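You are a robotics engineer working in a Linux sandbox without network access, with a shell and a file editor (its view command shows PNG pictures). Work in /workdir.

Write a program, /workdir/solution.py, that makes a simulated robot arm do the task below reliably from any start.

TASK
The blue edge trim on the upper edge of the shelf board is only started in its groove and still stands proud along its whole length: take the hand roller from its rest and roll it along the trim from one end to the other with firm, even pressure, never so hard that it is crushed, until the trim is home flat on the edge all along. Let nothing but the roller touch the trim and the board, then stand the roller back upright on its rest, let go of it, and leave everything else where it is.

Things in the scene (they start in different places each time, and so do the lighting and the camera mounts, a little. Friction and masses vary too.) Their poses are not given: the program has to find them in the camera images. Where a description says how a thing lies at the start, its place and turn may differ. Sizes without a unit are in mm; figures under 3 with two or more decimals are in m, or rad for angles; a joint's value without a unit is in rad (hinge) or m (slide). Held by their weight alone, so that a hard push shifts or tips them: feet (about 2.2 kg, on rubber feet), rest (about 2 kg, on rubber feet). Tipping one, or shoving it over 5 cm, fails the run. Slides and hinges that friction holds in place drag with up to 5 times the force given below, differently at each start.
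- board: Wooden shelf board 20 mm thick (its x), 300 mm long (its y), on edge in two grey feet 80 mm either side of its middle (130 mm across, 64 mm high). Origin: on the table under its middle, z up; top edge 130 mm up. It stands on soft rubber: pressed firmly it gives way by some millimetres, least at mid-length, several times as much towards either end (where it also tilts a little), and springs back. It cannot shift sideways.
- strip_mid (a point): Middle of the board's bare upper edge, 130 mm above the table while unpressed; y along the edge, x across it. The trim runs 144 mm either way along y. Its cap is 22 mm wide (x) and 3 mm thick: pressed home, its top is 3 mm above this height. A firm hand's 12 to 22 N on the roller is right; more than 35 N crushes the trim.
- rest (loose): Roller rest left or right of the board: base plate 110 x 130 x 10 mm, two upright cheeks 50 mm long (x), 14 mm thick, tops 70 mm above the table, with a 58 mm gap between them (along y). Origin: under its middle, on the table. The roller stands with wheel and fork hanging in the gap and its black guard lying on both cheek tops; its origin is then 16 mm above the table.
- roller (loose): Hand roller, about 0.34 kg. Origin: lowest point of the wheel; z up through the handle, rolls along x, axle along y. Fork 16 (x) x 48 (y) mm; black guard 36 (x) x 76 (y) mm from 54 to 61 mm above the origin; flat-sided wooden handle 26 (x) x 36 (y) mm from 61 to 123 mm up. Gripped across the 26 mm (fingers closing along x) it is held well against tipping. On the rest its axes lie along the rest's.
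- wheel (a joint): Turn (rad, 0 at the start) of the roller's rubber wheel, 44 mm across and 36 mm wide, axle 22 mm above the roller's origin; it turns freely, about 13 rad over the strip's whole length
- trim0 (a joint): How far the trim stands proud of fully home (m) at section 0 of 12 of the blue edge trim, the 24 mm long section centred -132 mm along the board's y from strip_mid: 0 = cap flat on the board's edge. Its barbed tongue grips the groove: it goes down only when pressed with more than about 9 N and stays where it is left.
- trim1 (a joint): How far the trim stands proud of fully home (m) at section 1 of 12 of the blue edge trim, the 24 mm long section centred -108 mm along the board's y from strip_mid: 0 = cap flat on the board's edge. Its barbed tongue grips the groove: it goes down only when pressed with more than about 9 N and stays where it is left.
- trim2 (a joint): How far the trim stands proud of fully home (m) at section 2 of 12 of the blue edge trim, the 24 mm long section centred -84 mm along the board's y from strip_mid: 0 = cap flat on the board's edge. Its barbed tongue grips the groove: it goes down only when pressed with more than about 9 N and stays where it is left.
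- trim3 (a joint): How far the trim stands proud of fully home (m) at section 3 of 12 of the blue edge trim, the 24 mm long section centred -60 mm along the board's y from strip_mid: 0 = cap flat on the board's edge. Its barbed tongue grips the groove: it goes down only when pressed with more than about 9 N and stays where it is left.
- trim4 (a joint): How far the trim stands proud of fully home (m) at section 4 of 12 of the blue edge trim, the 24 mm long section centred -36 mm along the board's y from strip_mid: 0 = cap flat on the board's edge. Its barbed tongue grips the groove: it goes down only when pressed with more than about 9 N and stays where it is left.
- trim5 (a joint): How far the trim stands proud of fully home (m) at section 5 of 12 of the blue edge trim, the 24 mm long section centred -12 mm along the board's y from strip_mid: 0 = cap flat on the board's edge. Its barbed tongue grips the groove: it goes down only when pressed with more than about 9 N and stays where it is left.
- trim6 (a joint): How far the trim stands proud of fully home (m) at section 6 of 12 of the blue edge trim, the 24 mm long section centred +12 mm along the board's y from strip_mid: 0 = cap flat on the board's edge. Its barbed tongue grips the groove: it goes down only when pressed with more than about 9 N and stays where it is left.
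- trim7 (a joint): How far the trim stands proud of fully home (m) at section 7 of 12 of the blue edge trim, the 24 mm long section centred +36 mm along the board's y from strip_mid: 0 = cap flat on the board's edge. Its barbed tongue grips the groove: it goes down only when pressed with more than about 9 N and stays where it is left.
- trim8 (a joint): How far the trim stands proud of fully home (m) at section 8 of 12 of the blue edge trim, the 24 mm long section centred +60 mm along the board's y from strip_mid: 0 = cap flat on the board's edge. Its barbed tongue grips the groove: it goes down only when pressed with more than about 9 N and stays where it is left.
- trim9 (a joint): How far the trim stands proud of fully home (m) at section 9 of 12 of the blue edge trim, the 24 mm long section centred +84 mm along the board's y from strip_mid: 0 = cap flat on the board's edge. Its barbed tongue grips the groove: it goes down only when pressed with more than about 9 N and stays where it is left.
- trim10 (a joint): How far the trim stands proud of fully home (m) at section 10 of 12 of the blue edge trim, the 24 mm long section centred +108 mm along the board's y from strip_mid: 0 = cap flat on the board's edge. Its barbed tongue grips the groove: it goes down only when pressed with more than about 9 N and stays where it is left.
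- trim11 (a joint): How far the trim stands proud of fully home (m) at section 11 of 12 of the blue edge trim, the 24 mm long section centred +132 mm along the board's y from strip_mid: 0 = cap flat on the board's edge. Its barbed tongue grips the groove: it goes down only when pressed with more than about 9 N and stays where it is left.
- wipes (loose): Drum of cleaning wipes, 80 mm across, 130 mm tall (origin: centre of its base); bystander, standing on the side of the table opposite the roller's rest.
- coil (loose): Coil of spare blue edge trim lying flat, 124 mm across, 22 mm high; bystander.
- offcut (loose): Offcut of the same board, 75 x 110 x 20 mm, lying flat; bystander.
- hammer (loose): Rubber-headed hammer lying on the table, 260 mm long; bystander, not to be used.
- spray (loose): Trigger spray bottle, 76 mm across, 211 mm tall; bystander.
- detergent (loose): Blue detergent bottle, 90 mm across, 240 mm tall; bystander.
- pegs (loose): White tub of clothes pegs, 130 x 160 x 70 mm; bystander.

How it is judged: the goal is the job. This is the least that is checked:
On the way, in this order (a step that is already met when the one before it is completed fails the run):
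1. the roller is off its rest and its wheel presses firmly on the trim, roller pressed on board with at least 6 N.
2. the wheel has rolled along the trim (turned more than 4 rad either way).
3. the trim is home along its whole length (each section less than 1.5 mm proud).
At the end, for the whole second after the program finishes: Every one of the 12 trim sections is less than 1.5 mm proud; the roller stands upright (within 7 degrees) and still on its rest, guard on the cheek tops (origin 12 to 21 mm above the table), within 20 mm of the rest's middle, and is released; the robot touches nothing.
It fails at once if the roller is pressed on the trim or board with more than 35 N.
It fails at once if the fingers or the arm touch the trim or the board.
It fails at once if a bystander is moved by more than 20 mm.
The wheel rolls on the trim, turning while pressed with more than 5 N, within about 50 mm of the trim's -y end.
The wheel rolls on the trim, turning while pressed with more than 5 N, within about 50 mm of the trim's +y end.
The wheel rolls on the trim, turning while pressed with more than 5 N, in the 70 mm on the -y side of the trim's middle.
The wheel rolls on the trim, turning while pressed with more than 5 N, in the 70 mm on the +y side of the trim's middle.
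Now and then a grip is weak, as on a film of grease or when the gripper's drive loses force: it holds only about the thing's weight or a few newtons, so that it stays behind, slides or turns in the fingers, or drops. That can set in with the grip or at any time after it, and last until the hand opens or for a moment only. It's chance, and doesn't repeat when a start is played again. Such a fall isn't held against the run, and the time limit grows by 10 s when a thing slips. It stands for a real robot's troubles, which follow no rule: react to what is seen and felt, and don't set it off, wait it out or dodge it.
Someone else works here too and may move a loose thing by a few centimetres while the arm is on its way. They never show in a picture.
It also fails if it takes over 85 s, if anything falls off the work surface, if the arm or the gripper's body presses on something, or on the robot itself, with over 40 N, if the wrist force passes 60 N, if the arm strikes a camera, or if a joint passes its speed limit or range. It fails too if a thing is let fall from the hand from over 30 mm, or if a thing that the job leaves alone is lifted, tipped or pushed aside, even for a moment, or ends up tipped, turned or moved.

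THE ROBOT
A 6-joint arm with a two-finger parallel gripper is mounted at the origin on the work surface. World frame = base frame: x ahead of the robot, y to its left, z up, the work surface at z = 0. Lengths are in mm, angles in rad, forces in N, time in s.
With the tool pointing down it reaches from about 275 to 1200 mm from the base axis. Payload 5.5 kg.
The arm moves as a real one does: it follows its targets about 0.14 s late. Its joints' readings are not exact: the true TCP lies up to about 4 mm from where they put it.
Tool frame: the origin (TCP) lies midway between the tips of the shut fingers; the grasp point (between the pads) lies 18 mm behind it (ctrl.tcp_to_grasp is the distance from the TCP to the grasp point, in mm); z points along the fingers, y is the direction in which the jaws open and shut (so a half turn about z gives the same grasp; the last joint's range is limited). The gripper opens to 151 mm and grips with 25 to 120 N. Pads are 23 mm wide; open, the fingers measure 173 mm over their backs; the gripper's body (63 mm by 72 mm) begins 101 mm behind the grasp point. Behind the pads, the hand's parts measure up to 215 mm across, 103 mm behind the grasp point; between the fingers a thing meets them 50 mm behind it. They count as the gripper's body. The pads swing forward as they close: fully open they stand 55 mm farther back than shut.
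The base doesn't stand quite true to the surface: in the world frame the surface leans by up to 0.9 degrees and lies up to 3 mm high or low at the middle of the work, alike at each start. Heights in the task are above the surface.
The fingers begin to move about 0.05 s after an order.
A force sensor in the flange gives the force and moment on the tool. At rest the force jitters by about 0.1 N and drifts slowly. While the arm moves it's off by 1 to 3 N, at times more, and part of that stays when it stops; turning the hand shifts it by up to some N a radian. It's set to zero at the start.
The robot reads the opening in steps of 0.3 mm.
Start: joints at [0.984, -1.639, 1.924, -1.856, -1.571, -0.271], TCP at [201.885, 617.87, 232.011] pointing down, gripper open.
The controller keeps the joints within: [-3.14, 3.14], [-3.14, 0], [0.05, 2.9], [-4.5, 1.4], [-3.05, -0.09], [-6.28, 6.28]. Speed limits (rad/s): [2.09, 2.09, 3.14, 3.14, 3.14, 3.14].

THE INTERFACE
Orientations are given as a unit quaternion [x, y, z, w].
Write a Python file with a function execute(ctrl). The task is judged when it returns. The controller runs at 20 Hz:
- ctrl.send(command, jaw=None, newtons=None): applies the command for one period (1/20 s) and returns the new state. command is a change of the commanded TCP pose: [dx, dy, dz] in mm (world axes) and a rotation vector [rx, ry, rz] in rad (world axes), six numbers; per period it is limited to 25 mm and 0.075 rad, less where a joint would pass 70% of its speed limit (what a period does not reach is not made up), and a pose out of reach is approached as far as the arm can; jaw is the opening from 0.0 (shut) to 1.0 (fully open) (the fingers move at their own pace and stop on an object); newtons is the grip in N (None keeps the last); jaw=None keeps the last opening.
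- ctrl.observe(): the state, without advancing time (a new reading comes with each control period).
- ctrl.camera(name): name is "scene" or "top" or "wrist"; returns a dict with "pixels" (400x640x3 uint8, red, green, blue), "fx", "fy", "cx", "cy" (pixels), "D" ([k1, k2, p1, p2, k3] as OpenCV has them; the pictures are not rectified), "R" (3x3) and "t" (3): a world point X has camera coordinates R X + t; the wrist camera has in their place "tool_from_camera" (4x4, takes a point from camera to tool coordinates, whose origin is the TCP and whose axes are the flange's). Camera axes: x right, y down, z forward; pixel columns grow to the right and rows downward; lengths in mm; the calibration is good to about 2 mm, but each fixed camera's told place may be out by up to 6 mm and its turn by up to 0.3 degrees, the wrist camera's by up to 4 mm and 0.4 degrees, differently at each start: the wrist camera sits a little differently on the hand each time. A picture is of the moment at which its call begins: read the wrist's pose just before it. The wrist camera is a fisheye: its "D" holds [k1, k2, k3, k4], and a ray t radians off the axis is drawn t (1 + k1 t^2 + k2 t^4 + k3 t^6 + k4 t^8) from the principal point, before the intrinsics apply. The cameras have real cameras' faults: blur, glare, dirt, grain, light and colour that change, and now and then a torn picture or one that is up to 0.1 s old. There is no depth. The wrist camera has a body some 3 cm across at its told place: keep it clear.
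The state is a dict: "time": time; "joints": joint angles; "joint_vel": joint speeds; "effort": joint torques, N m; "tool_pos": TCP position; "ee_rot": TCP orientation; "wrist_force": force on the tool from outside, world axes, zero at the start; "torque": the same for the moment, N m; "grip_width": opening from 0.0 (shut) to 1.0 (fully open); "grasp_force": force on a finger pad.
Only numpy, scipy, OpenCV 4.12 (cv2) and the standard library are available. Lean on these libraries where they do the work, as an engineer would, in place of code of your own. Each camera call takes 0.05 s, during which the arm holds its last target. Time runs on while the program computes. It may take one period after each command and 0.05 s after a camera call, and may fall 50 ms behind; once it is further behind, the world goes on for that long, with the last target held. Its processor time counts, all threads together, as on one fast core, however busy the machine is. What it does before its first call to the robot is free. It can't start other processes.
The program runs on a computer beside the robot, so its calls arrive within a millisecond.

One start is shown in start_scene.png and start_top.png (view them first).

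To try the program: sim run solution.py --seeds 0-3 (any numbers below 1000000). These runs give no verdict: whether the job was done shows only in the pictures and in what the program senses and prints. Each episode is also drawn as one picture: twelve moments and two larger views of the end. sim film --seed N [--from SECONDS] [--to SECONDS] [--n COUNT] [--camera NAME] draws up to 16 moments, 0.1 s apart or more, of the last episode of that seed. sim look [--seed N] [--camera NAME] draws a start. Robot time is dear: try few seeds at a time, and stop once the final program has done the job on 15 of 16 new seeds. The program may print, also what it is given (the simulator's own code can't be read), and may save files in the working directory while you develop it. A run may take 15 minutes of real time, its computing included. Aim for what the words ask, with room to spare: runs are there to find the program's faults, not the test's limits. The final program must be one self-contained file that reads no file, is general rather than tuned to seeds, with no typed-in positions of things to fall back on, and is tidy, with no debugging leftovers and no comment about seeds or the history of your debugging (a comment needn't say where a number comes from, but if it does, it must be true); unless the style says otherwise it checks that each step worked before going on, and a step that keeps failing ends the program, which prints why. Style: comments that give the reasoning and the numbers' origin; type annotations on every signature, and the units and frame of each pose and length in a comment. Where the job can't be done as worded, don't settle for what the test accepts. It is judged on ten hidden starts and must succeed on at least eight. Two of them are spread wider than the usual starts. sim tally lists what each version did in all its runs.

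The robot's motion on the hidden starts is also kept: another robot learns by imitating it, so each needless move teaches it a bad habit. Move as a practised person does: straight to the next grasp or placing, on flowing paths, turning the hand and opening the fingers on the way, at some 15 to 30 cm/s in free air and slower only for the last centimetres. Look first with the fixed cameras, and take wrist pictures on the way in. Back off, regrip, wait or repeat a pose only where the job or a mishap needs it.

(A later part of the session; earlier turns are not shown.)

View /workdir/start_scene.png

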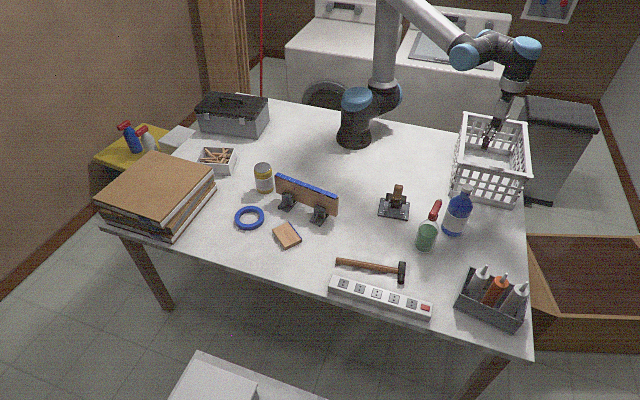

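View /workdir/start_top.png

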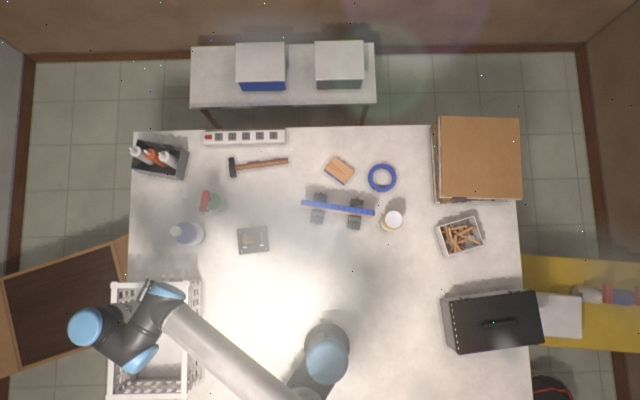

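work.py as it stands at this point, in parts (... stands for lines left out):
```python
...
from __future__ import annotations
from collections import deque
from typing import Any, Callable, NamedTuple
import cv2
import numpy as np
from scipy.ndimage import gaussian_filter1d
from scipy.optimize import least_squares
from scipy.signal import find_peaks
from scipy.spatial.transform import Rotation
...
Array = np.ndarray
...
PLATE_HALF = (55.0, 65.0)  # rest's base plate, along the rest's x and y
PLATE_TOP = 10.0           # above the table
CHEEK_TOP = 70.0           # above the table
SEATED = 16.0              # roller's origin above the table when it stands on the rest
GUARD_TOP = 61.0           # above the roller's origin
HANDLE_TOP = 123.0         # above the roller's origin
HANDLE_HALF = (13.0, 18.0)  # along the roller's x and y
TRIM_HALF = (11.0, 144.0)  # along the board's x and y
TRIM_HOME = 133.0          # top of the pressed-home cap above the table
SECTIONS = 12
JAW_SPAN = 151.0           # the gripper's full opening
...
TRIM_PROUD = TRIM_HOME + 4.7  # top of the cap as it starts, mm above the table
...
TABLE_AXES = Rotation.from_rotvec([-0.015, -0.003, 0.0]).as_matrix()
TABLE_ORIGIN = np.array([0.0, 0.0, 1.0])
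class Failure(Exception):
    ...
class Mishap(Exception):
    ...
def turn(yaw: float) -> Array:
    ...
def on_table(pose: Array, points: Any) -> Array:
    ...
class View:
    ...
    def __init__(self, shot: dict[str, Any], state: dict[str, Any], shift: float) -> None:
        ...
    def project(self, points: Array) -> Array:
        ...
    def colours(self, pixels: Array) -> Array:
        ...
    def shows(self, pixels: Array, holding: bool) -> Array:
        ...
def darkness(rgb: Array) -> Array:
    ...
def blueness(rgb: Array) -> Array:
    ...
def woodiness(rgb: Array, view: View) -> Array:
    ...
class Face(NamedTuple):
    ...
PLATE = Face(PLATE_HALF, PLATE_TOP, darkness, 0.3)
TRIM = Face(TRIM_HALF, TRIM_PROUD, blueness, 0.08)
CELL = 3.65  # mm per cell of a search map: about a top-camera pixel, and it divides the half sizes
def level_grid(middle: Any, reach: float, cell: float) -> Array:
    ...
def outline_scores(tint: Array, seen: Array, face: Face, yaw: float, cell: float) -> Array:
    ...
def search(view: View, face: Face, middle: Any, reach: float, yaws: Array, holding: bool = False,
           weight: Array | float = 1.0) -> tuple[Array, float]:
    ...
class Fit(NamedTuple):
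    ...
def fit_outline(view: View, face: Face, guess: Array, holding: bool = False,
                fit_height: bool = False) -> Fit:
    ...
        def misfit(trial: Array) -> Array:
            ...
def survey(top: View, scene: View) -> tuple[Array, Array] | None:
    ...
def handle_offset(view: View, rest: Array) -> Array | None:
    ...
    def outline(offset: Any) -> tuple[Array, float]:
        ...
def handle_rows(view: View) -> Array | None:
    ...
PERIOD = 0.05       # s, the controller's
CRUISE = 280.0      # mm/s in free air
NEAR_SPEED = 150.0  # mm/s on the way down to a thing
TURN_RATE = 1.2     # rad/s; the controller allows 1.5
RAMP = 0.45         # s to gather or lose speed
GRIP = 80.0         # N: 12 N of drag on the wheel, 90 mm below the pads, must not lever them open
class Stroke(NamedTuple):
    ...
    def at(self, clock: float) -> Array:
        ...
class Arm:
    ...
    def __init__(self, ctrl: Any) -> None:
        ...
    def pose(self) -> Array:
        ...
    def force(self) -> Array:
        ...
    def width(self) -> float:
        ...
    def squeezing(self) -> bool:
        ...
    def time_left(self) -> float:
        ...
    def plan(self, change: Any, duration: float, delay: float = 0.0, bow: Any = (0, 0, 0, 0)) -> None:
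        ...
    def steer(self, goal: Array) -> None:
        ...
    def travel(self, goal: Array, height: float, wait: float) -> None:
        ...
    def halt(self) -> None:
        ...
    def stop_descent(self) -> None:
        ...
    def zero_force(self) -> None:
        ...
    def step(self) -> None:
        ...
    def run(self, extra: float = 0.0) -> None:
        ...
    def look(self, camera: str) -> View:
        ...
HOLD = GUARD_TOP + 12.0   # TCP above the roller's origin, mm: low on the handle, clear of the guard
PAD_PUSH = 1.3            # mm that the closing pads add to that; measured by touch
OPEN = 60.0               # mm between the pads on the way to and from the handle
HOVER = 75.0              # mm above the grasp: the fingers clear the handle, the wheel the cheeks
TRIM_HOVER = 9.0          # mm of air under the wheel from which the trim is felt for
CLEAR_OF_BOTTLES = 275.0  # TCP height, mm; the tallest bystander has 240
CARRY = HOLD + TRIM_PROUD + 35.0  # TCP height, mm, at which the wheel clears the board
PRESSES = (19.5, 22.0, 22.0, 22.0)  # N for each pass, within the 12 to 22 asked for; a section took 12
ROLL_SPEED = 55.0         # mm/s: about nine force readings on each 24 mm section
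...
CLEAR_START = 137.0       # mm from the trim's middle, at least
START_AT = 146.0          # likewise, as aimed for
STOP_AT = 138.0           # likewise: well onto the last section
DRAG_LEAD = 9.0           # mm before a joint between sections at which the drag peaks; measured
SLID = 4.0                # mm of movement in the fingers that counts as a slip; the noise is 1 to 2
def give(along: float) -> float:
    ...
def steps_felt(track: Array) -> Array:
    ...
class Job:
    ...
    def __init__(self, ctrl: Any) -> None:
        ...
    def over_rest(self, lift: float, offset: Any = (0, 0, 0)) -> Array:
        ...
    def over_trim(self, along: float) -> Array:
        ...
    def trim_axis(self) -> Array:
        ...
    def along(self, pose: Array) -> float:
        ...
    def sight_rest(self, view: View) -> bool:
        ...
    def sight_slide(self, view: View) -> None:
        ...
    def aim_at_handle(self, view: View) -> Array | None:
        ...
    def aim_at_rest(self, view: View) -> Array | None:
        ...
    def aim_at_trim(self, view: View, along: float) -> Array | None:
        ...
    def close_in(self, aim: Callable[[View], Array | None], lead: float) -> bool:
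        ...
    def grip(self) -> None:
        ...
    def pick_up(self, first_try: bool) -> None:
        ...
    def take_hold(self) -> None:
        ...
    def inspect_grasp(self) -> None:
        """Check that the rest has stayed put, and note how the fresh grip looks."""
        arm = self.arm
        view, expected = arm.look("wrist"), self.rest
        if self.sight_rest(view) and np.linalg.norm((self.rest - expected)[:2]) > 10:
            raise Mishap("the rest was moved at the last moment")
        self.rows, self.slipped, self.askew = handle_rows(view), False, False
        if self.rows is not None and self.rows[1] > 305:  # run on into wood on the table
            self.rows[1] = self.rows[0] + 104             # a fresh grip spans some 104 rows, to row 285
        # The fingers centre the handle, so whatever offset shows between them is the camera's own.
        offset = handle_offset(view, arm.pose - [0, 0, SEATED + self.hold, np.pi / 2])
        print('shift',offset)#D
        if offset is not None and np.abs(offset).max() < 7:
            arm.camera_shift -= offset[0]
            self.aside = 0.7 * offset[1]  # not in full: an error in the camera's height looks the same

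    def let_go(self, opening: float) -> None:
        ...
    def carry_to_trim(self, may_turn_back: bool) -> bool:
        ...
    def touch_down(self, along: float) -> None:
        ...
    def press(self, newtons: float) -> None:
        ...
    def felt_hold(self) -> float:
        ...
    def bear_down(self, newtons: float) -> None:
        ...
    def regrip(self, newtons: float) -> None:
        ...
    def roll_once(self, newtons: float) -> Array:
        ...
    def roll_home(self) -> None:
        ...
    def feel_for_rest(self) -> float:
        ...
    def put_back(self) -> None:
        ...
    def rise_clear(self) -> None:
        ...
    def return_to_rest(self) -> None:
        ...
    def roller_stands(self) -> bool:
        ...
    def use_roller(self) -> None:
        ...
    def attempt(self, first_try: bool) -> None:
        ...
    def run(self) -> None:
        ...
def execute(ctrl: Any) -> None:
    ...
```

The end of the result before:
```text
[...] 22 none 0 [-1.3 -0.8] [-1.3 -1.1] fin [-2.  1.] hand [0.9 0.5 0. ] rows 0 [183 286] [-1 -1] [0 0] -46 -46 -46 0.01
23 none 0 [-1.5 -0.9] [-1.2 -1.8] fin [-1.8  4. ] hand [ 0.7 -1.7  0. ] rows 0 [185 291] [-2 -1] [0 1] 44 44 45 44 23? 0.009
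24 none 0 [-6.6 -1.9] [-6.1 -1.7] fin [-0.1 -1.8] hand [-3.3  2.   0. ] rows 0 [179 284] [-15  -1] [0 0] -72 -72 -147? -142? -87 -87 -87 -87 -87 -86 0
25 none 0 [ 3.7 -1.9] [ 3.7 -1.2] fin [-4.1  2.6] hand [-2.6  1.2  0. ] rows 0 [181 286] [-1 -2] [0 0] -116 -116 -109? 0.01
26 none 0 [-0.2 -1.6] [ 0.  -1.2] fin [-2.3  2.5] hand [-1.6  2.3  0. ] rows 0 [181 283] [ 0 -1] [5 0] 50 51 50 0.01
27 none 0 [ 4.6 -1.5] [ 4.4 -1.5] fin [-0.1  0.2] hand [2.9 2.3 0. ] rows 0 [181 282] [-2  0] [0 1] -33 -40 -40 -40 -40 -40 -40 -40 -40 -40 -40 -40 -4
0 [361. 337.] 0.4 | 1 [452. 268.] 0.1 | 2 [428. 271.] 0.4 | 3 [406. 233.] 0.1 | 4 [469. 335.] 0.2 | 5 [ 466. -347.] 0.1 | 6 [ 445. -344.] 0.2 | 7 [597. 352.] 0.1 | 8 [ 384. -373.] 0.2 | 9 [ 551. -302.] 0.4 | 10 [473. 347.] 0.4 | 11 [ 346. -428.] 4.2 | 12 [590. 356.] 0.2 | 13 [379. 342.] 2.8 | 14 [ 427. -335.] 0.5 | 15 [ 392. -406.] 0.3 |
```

```bash
cd /workdir; sed -i 's/self.aside = 0.7 \* offset\[1\]  # not in full:/self.aside = 0.35 * offset[1]  # only in part:/' work.py; grep -v '#D$' work.py > solution.py; awk 'length>112{print FILENAME": "FNR}' solution.py; sed -n '/- the job/,$p' solution.py; sim run solution.py --seeds 100-115 | grep -v printed
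```

```text
solution.py: 531
# --------------------------------------------------------------------------------------- the job

HOLD = GUARD_TOP + 12.0   # TCP above the roller's origin, mm: low on the handle, clear of the guard
PAD_PUSH = 1.3            # mm that the closing pads add to that; measured by touch
OPEN = 60.0               # mm between the pads on the way to and from the handle
HOVER = 75.0              # mm above the grasp: the fingers clear the handle, the wheel the cheeks
TRIM_HOVER = 9.0          # mm of air under the wheel from which the trim is felt for
CLEAR_OF_BOTTLES = 275.0  # TCP height, mm; the tallest bystander has 240
CARRY = HOLD + TRIM_PROUD + 35.0  # TCP height, mm, at which the wheel clears the board
PRESSES = (19.5, 22.0, 22.0, 22.0)  # N for each pass, within the 12 to 22 asked for; a section took 12
ROLL_SPEED = 55.0         # mm/s: about nine force readings on each 24 mm section
# The wheel (radius 22) meets a 4.7 mm step 13.6 mm ahead.  To sink the end section without leaning
# on the next it must be over 134 mm out, and the tilting board carries its edge 3 mm farther still.
# A few millimetres past the end do no harm: the wheel then presses the section's corner.
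CLEAR_START = 137.0       # mm from the trim's middle, at least
START_AT = 146.0          # likewise, as aimed for
STOP_AT = 138.0           # likewise: well onto the last section
DRAG_LEAD = 9.0           # mm before a joint between sections at which the drag peaks; measured
SLID = 4.0                # mm of movement in the fingers that counts as a slip; the noise is 1 to 2


def give(along: float) -> float:
    """How far the board sinks under the wheel (mm/N) at along mm from its middle; fitted to trials."""
    return 0.19 + 0.245 * (along / 132) ** 2


def steps_felt(track: Array) -> Array:
    """Places (mm along the pass) where the wheel met a proud section; track rows are [place, drag N].

    Pushing a section down drags with 8 to 12 N, rolling on flat trim with about 1 N.
    """
    places = np.arange(track[0, 0], track[-1, 0], 1.0)
    drag = np.interp(places, np.maximum.accumulate(track[:, 0]), track[:, 1])
    return places[find_peaks(drag, prominence=3.5, distance=15)[0]]


class Job:
    """The task's steps, and what is known of the scene and of the roller in the hand."""

    def __init__(self, ctrl: Any) -> None:
        self.arm = Arm(ctrl)
        for _ in range(5):
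            found = survey(self.arm.look("top"), self.arm.look("scene"))
            if found:
                break
        else:
            raise Failure("the fixed cameras do not show the board and the rest")
        # Poses.  Their z takes up the wrist camera's mounting error, so the hand's height ignores it.
        self.board, self.rest = found
        self.hold = HOLD                # TCP above the roller's origin, mm, as gripped or last felt
        self.rows: Array | None = None  # handle_rows() when the roller was picked up
        self.slide = 0.0                # mm that it is seen to hang lower than hold says
        self.aside = 0.0                # mm that it sits off the pads' middle, along the tool's x
        self.slipped = False            # whether it has moved in the fingers since it was picked up
        self.askew = False              # whether it has, and looks tipped or shifted sideways
        self.trim_home = False

    # Places

    def over_rest(self, lift: float, offset: Any = (0, 0, 0)) -> Array:
        """Hand pose lift mm above holding the seated roller, which is offset (mm, rest's frame)."""
        x, y, _ = on_table(self.rest, np.subtract(offset, [0, self.aside, 0]))
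        return np.array([x, y, SEATED + self.hold + max(self.slide, 0.0) + lift, self.rest[3] + np.pi / 2])

    def over_trim(self, along: float) -> Array:
        """Hand pose with the wheel just above the trim, along mm on the board's y from its middle."""
        x, y, _ = on_table(self.board, [-self.aside, along, 0])
        return np.array([x, y, TRIM_PROUD + self.hold + max(self.slide, 0.0) + TRIM_HOVER, self.board[3]])

    @property
    def trim_axis(self) -> Array:
        """Unit vector along the board's y."""
        return turn(self.board[3])[:, 1]

    def along(self, pose: Array) -> float:
        """How far (mm) a pose lies along the board's y from the trim's middle."""
        return float((pose - self.board)[:3] @ self.trim_axis)

    # Looking with the wrist camera

    def sight_rest(self, view: View) -> bool:
        """Update the rest's pose from a wrist picture; False if its plate does not show clearly."""
        holding = self.arm.holding  # a held roller hides too much of the plate to tell its distance
        middle = self.rest[:3] * [1, 1, holding]
        guess, score = search(view, PLATE, middle, 160, self.rest[3] + np.radians(np.arange(-30, 31, 6)), holding)
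        pose, share, end_seen = fit_outline(view, PLATE, guess, holding, fit_height=not holding)
        if score < 0.4 or share < 0.3 or not end_seen:
            return False
        self.rest = pose
        return True

    def sight_slide(self, view: View) -> None:
        """Update slide and askew from where the handle shows between the fingers."""
        rows = handle_rows(view)
        if rows is None or self.rows is None:
            return
        rows_per_mm = np.array([0.5, 1.0])  # of foot and end, from the camera's slant and distance
        foot, end = (self.rows - rows) / rows_per_mm - (self.hold - HOLD - PAD_PUSH)
        if end > -15:
            self.slide = end if abs(end) > SLID else 0.0
        else:  # the guard allows no such rise: wood on the table has merged with the handle's end
            self.slide = foot if foot > 2 * SLID else 0.0
        self.slipped |= self.slide != 0
        self.askew = self.slipped and abs(foot - end) > 7  # they differ so much with the fork 4 mm out

    def aim_at_handle(self, view: View) -> Array | None:
        """Hand pose above the roller on its rest; None if the handle is not seen there."""
        plate_seen = self.sight_rest(view)
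        offset = handle_offset(view, self.rest)
        if offset is None:
            return None
        goal = self.over_rest(HOVER, offset)
        if not plate_seen:  # glare can wash the plate out; the handle then marks the rest
            self.rest[:2] = goal[:2]
        elif np.abs(offset).max() > 20:  # wood that far off the middle is not standing on the cheeks
            return None
        return goal

    def aim_at_rest(self, view: View) -> Array | None:
        """Hand pose with the held roller above the rest's gap; None if the rest is not seen."""
        self.sight_slide(view)
        return self.over_rest(HOVER) if self.sight_rest(view) else None

    def aim_at_trim(self, view: View, along: float) -> Array | None:
        """Hand pose above the trim, along mm from its middle; None if the trim is not seen."""
        self.sight_slide(view)
        yaws = self.board[3] + np.radians(np.arange(-15, 16, 2.5))
        guess, score = search(view, TRIM, self.board[:3], 220, yaws, holding=True)
        pose, share, end_seen = fit_outline(view, TRIM, guess, holding=True)
        if score < 0.4 or share < 0.35:
            return None
        if not end_seen:
            # The roller hides the near end and the far one is just outside the picture, so keep the
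            # place along the trim.  If the board was moved, it was away: follow until the end shows.
            pose[:3] -= self.along(pose) * self.trim_axis
            if np.linalg.norm((pose - self.board)[:2]) > 12:
                pose[:3] -= 20 * np.sign(along) * self.trim_axis
        self.board = pose
        return self.over_trim(along)

    def close_in(self, aim: Callable[[View], Array | None], lead: float) -> bool:
        """Steer the end of the planned motion by wrist pictures, since things may have been moved.

        Returns lead s before the motion ends, so that the next one flows out of it.  Two pictures
        must agree, as one may be torn or stale; False if they never do.
        """
        arm = self.arm
        arm.run(-0.95)
        last = None
        for _ in range(14):
            goal = aim(arm.look("wrist"))
            steady = False
            if goal is not None:
                arm.steer(goal)
                steady = (last is not None and np.linalg.norm((goal - last)[:2]) < 3
                          and np.linalg.norm((goal - arm.pose)[:2]) < 4)
                last = goal
            for _ in range(3):
                arm.step()
                if steady and arm.time_left <= lead:
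                    return True
        return False

    # Taking the roller

    def grip(self) -> None:
        """Shut the fingers and check that they have the handle."""
        arm = self.arm
        arm.opening = 0.0
        for count in range(16):
            before = arm.width
            arm.step()
            if count > 1 and before - arm.width < 2:  # they take two periods to get going
                break
        if abs(arm.width - 2 * HANDLE_HALF[0]) > 5:
            raise Mishap("the fingers did not close on the handle")
        arm.holding, self.hold, self.slide = True, HOLD + PAD_PUSH, 0.0

    def pick_up(self, first_try: bool) -> None:
        """Go to the roller on its rest and grip its handle across the flats."""
        arm = self.arm
        arm.opening, self.aside = OPEN, 0.0
        if first_try:
            arm.travel(self.over_rest(HOVER), CLEAR_OF_BOTTLES, 0.1)
        if not self.close_in(self.aim_at_handle, RAMP):
            if not first_try:
                raise Failure("the roller is not standing on its rest, and I cannot pick it up from elsewhere")
            arm.steer(self.over_rest(HOVER))  # the handle is hard to see, but it starts on the rest
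            arm.run()
        arm.zero_force()
        arm.plan([0, 0, -HOVER, 0], HOVER / NEAR_SPEED + RAMP)
        while arm.time_left > 0:
            arm.step()
            if arm.force[2] > 10:
                arm.stop_descent()
                raise Mishap("a finger met something on the way down to the handle")
        self.take_hold()

    def take_hold(self) -> None:
        """Grip the seated roller, whose handle is between the open fingers."""
        for _ in range(3):
            self.grip()
            if self.arm.squeezing:
                self.inspect_grasp()
                return
            print("The grip has no force; gripping again.")
            self.let_go(OPEN)
        raise Failure("the gripper keeps gripping without force")

    def inspect_grasp(self) -> None:
        """Check that the rest has stayed put, and note how the fresh grip looks."""
        arm = self.arm
        view, expected = arm.look("wrist"), self.rest
        if self.sight_rest(view) and np.linalg.norm((self.rest - expected)[:2]) > 10:
            raise Mishap("the rest was moved at the last moment")
        self.rows, self.slipped, self.askew = handle_rows(view), False, False
        if self.rows is not None and self.rows[1] > 305:  # run on into wood on the table
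            self.rows[1] = self.rows[0] + 104             # a fresh grip spans some 104 rows, to row 285
        # The fingers centre the handle, so whatever offset shows between them is the camera's own.
        offset = handle_offset(view, arm.pose - [0, 0, SEATED + self.hold, np.pi / 2])
        if offset is not None and np.abs(offset).max() < 7:
            arm.camera_shift -= offset[0]
            self.aside = 0.35 * offset[1]  # only in part: an error in the camera's height looks the same

    def let_go(self, opening: float) -> None:
        """Open the fingers to opening mm and give the pads time to come off the handle."""
        self.arm.holding, self.arm.opening = False, opening
        self.hold, self.slide = HOLD, 0.0
        self.arm.run(0.15)

    def carry_to_trim(self, may_turn_back: bool) -> bool:
        """Set the roller on the trim's nearer end; False if it slides on lifting and is to go back."""
        arm = self.arm
        along = START_AT * np.sign(self.along(self.rest))
        self.board[2] = self.rest[2] / 2  # about half of that z is the camera's error, half is noise
        arm.travel(self.over_trim(along), CARRY, 0.5)  # in 0.5 s the wheel is out of the cheeks
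        for _ in range(10):
            arm.step()
        self.sight_slide(arm.look("wrist"))
        if self.slide > 0:
            self.sight_slide(arm.look("wrist"))  # one bad picture is no reason to turn back
        if may_turn_back and self.slide > 2 * SLID:
            print("The roller slid on lifting; standing it back for a new grip.")
            arm.halt()
            return False
        self.touch_down(along)
        return True

    def touch_down(self, along: float) -> None:
        """Set the wheel lightly on the trim, along mm from its middle."""
        arm = self.arm
        for _ in range(3):
            if not self.close_in(lambda view: self.aim_at_trim(view, along), 0.2):
                continue
            arm.zero_force()
            while arm.force[2] < 3 and self.felt_hold() > self.hold:
                self.press(PRESSES[0])
            touching = arm.force[2] > 2
            for _ in range(2):  # the board can be moved until the wheel is on it, so look once more
                goal = self.aim_at_trim(arm.look("wrist"), along)
                if touching and goal is not None and np.linalg.norm((goal - arm.goal)[:2]) < 6:
                    return
            print("The board is no longer where it was; aiming again.")
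            arm.plan([0, 0, 50, 0], 0.6)  # high enough to see the far end
            arm.run()
        raise Failure("the wrist camera gives no steady sight of the trim")

    # Rolling

    def press(self, newtons: float) -> None:
        """Play one period while steering the hand's height towards that force on the wheel."""
        arm = self.arm
        softness = give(self.along(arm.sent))
        # Making up 15% of the error per period stays calm with the arm's lag of three periods.
        arm.goal[2] -= np.clip(0.15 * softness * (newtons - arm.force[2]), -2.0, 1.0)
        arm.step()
        arm.goal[2] -= newtons * (give(self.along(arm.sent)) - softness)  # follow the known sag

    def felt_hold(self) -> float:
        """TCP above the roller's origin (mm), supposing the wheel stands on trim that is home."""
        arm = self.arm
        along = self.along(arm.pose)
        tilt_by_drag = 0.0018 * along * (arm.force @ self.trim_axis)  # give()'s tilt, on a 130 mm lever
        return arm.pose[2] + arm.force[2] * give(along) - tilt_by_drag - TRIM_HOME

    def bear_down(self, newtons: float) -> None:
        """Lower the wheel onto the trim until it presses with about that force."""
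        for _ in range(120):
            self.press(newtons)
            if self.arm.force[2] > (newtons - 2 if self.arm.squeezing else 3):  # a limp grip is renewed first
                return
            if self.felt_hold() < GUARD_TOP - 6:  # lower than even the guard on the fingertips allows
                break
        raise Failure("the wheel does not come to bear on the trim")

    def regrip(self, newtons: float) -> None:
        """Renew a slipping grip while the trim carries the roller, then press again."""
        arm = self.arm
        print("The roller slipped in the fingers; gripping it anew on the trim.")
        self.slipped = True
        arm.halt()
        for _ in range(30):
            if arm.force[2] < 7:  # with the lag this ends near the roller's own 3.3 N
                break
            self.press(2.0)
        self.let_go(2 * HANDLE_HALF[0] + 4)  # so little that the pads still keep it upright
        arm.steer(np.array([*arm.goal[:2], TRIM_HOME + HOLD, arm.goal[3]]))
        while arm.time_left > 0 and arm.force[2] < 10:
            arm.step()
        arm.halt()
        self.grip()
        self.bear_down(newtons)

    def roll_once(self, newtons: float) -> Array:
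        """Roll to the trim's other end; gives rows of [place (mm, growing on the way), drag (N)]."""
        arm = self.arm
        heading = -np.sign(self.along(arm.pose))
        track = []
        for regrips_left in (2, 1, 0):  # after two, the guard against the fingertips bears the load
            holds = deque([self.felt_hold()], maxlen=5)
            way = heading * STOP_AT - self.along(arm.goal)
            arm.plan([*self.trim_axis * way, 0], abs(way) / ROLL_SPEED + RAMP)
            for _ in range(round(arm.time_left / PERIOD) + 1):
                # Riding up shows a weak grip; hanging a little low from an earlier slip does no harm.
                if regrips_left and not (-SLID < np.median(holds) - self.hold < 2 * SLID and arm.squeezing):
                    break
                self.press(newtons)
                holds.append(self.felt_hold())
                track.append([heading * self.along(arm.pose), -heading * arm.force @ self.trim_axis])
                if np.median(holds) < GUARD_TOP - 8:
                    raise Failure("the wheel has come off the trim")
            else:
                break
            self.regrip(newtons)
        self.hold, self.slide = float(np.median(holds)), 0.0
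        return np.array(track)

    def roll_home(self) -> None:
        """Roll until the trim is felt to be home; as a rule once."""
        self.bear_down(PRESSES[0])
        sunk = 0
        for newtons in PRESSES:
            track = self.roll_once(newtons)
            steps = steps_felt(track)
            # A step at every joint means that each section sank before the next was met.  The steps
            # also tell where the trim really lies, and so whether both end sections had their turn.
            if len(steps) == SECTIONS - 1:
                start, stop = track[[0, -1], 0] - (steps.mean() + DRAG_LEAD)
                self.trim_home = start < -CLEAR_START and stop > 126
            else:  # or what was pushed down before is now flat all along
                self.trim_home = len(steps) == 0 and sunk > SECTIONS / 2
            if self.trim_home:
                return
            sunk += len(steps)
            print(f"Felt {len(steps)} steps, which leaves doubt that the trim is home; rolling back.")
        raise Failure("the trim does not go home at the pressure allowed")

    # Standing the roller back

    def feel_for_rest(self) -> float:
        """Sink until the roller touches; gives how far (mm) above its seat that is."""
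        arm = self.arm
        seat = self.over_rest(0)[2]
        while arm.force[2] < 3:
            if arm.pose[2] < SEATED + GUARD_TOP - 8:
                raise Failure("the rest is not under the roller")
            arm.goal[2] -= 0.35  # 7 mm/s, because this contact is hard: some 25 N/mm
            arm.step()
        arm.stop_descent()
        return arm.pose[2] - seat

    def put_back(self) -> None:
        """Lower the roller between the cheeks until its guard lies on them, and let go."""
        arm = self.arm
        self.return_to_rest()
        sure = self.close_in(self.aim_at_rest, 0.3) and not self.askew
        arm.zero_force()
        # Go briskly to just above the seat, or, if in doubt, only to just above the cheeks.
        spare = 9.0 if self.slide else 5.0
        fall = arm.goal[2] - self.over_rest(spare if sure else spare + CHEEK_TOP - SEATED)[2]
        arm.plan([0, 0, -fall, 0], abs(fall) / 110 + RAMP)
        while arm.time_left > 0.15:
            was_squeezing = arm.squeezing
            arm.step()
            if arm.force[2] > 6 or (was_squeezing and not arm.squeezing):
                arm.stop_descent()
                arm.run(0.2)
        for aside in (6, -6, 12, -12, None):  # mm along the rest's y; the fork has 5 mm of play a side
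            if self.feel_for_rest() < 20:     # fork or wheel on a cheek would be 30 to 54 mm up
                break
            if aside is None:
                raise Failure("the roller does not go in between the cheeks")
            print("The roller caught on a cheek; trying a little to the side.")
            arm.plan([0, 0, 4, 0], 0.3)
            arm.run()
            arm.steer(np.array([*self.over_rest(0, [0, aside, 0])[:2], *arm.goal[2:]]))
            arm.run(0.15)
        self.let_go(OPEN)

    def rise_clear(self) -> None:
        """Lift the open fingers straight up until they are above the handle."""
        rise = self.over_rest(HOVER)[2] - self.arm.goal[2]
        if rise > 0:
            self.arm.plan([0, 0, rise, 0], rise / CRUISE + RAMP)
        self.arm.run(0.05)

    def return_to_rest(self) -> None:
        """Plan the way to above the rest: over the board, unless the hand is there already."""
        goal = self.over_rest(HOVER)
        if np.linalg.norm((goal - self.arm.goal)[:2]) < 30:
            self.arm.steer(goal)
        else:
            self.arm.travel(goal, CARRY + max(self.slide, 0.0), 0.3)

    def roller_stands(self) -> bool:
        """Look whether the handle is over the rest's middle, as it is only if the roller is upright."""
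        for _ in range(3):
            view = self.arm.look("wrist")
            self.sight_rest(view)
            offset = handle_offset(view, self.rest)
            if offset is not None and np.linalg.norm(offset) < 10:
                return True
        return False

    # The whole

    def use_roller(self) -> None:
        """Carry the gripped roller to the trim and roll that home, gripping anew if the lift fails."""
        arm = self.arm
        for may_turn_back in (True, True, False):  # at the last, the grip is renewed on the trim
            if self.carry_to_trim(may_turn_back):
                break
            self.put_back()
            arm.steer(np.array([*arm.goal[:2], SEATED + HOLD, arm.goal[3]]))
            arm.run()
            self.take_hold()
        self.roll_home()

    def attempt(self, first_try: bool) -> None:
        """Pick the roller up, use it if that is still to do, and stand it back even if that fails."""
        self.pick_up(first_try)
        failure = None
        try:
            if not self.trim_home:
                self.use_roller()
        except Failure as error:
            failure = error
            self.arm.halt()
        self.put_back()
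        self.rise_clear()
        if failure:
            raise failure

    def run(self) -> None:
        """Do the job, starting over from the rest after a mishap."""
        for count in range(4):
            try:
                self.attempt(first_try=count == 0)
            except Mishap as mishap:
                print(f"Mishap: {mishap}; looking for the roller on its rest.")
                self.arm.halt()
                self.let_go(OPEN)
                self.rise_clear()
                self.return_to_rest()
                self.arm.run()
            if self.trim_home and self.roller_stands():
                return
        raise Failure("four tries did not leave the trim home and the roller standing on its rest")


def execute(ctrl: Any) -> None:
    """Entry point: do the job, or print why it had to be given up."""
    try:
        Job(ctrl).run()
        print("Done: the trim is home and the roller stands on its rest.")
    except Failure as failure:
        print(f"Stopped: {failure}.")
seed 100: ran (23.5 s, 0.15 s of it while the program computed)
  peaks (forces smoothed over 0.04 s; joint_speed as a share of its limit): {'wrist_N': 23.05, 'joint_speed': 0.54}
    Done: the trim is home and the roller stands on its rest.
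seed 101: ran (20.95 s, 0.15 s of it while the program computed)
  peaks (forces smoothed over 0.04 s; joint_speed as a share of its limit): {'wrist_N': 24.66, 'joint_speed': 0.3}
    Done: the trim is home and the roller stands on its rest.
seed 102: ran (17.9 s, 0.15 s of it while the program computed)
  peaks (forces smoothed over 0.04 s; joint_speed as a share of its limit): {'wrist_N': 20.9, 'joint_speed': 0.32}; upsets: ['feet was moved 26 mm at 8.2 s']
    The roller slipped in the fingers; gripping it anew on the trim.
    Mishap: the fingers did not close on the handle; looking for the roller on its rest.
    Stopped: the roller is not standing on its rest, and I cannot pick it up from elsewhere.
seed 103: ran (25.44 s, 0.14 s of it while the program computed)
  peaks (forces smoothed over 0.04 s; joint_speed as a share of its limit): {'wrist_N': 21.24, 'joint_speed': 0.5}; upsets: ['feet was moved 18 mm at 9.5 s']
    The board is no longer where it was; aiming again.
    Done: the trim is home and the roller stands on its rest.
seed 104: ran (23.22 s, 0.12 s of it while the program computed)
  peaks (forces smoothed over 0.04 s; joint_speed as a share of its limit): {'wrist_N': 22.66, 'joint_speed': 0.51}
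    Done: the trim is home and the roller stands on its rest.
seed 105: ran (18.57 s, 0.12 s of it while the program computed)
  peaks (forces smoothed over 0.04 s; joint_speed as a share of its limit): {'wrist_N': 23.26, 'joint_speed': 0.33}; upsets: ['feet was moved 29 mm at 10.7 s']
    The roller slipped in the fingers; gripping it anew on the trim.
    Mishap: the fingers did not close on the handle; looking for the roller on its rest.
    Stopped: the roller is not standing on its rest, and I cannot pick it up from elsewhere.
seed 106: ran (22.44 s, 0.14 s of it while the program computed)
  peaks (forces smoothed over 0.04 s; joint_speed as a share of its limit): {'wrist_N': 23.44, 'joint_speed': 0.47}
    Done: the trim is home and the roller stands on its rest.
seed 107: ran (21.19 s, 0.14 s of it while the program computed)
  peaks (forces smoothed over 0.04 s; joint_speed as a share of its limit): {'wrist_N': 23.2, 'joint_speed': 0.31}
    Done: the trim is home and the roller stands on its rest.
seed 108: ran (23.13 s, 0.13 s of it while the program computed)
  peaks (forces smoothed over 0.04 s; joint_speed as a share of its limit): {'wrist_N': 22.7, 'joint_speed': 0.32}; upsets: ['feet was moved 27 mm at 7.2 s']
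    The board is no longer where it was; aiming again.
    Done: the trim is home and the roller stands on its rest.
seed 109: ran (23.08 s, 0.13 s of it while the program computed)
  peaks (forces smoothed over 0.04 s; joint_speed as a share of its limit): {'wrist_N': 22.46, 'joint_speed': 0.48}
    Done: the trim is home and the roller stands on its rest.
seed 110: ran (23.22 s, 0.12 s of it while the program computed)
  peaks (forces smoothed over 0.04 s; joint_speed as a share of its limit): {'wrist_N': 23.46, 'joint_speed': 0.48}
    Done: the trim is home and the roller stands on its rest.
seed 111: ran (22.92 s, 0.12 s of it while the program computed)
  peaks (forces smoothed over 0.04 s; joint_speed as a share of its limit): {'wrist_N': 21.81, 'joint_speed': 0.56}
    Done: the trim is home and the roller stands on its rest.
seed 112: ran (22.77 s, 0.12 s of it while the program computed)
  peaks (forces smoothed over 0.04 s; joint_speed as a share of its limit): {'wrist_N': 24.92, 'joint_speed': 0.49}
    Done: the trim is home and the roller stands on its rest.
seed 113: ran (19.98 s, 0.13 s of it while the program computed)
  peaks (forces smoothed over 0.04 s; joint_speed as a share of its limit): {'wrist_N': 24.7, 'joint_speed': 0.32}
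    Done: the trim is home and the roller stands on its rest.
seed 114: ran (22.26 s, 0.16 s of it while the program computed)
  peaks (forces smoothed over 0.04 s; joint_speed as a share of its limit): {'wrist_N': 22.65, 'joint_speed': 0.49}
    Done: the trim is home and the roller stands on its rest.
seed 115: ran (19.96 s, 0.16 s of it while the program computed)
  peaks (forces smoothed over 0.04 s; joint_speed as a share of its limit): {'wrist_N': 22.18, 'joint_speed': 0.28}
    Done: the trim is home and the roller stands on its rest.
seed 100 drawn, picture: /workdir/pics/film_67_100.png
seed 101 drawn, picture: /workdir/pics/film_67_101.png
seed 102 drawn, picture: /workdir/pics/film_67_102.png
seed 103 drawn, picture: /workdir/pics/film_67_103.png
seed 104 drawn, picture: /workdir/pics/film_67_104.png
seed 105 drawn, picture: /workdir/pics/film_67_105.png
seed 106 drawn, picture: /workdir/pics/film_67_106.png
seed 107 drawn, picture: /workdir/pics/film_67_107.png
seed 108 drawn, picture: /workdir/pics/film_67_108.png
seed 109 drawn, picture: /workdir/pics/film_67_109.png
seed 110 drawn, picture: /workdir/pics/film_67_110.png
seed 111 drawn, picture: /workdir/pics/film_67_111.png
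seed 112 drawn, picture: /workdir/pics/film_67_112.png
seed 113 drawn, picture: /workdir/pics/film_67_113.png
seed 114 drawn, picture: /workdir/pics/film_67_114.png
seed 115 drawn, picture: /workdir/pics/film_67_115.png
16 run
```

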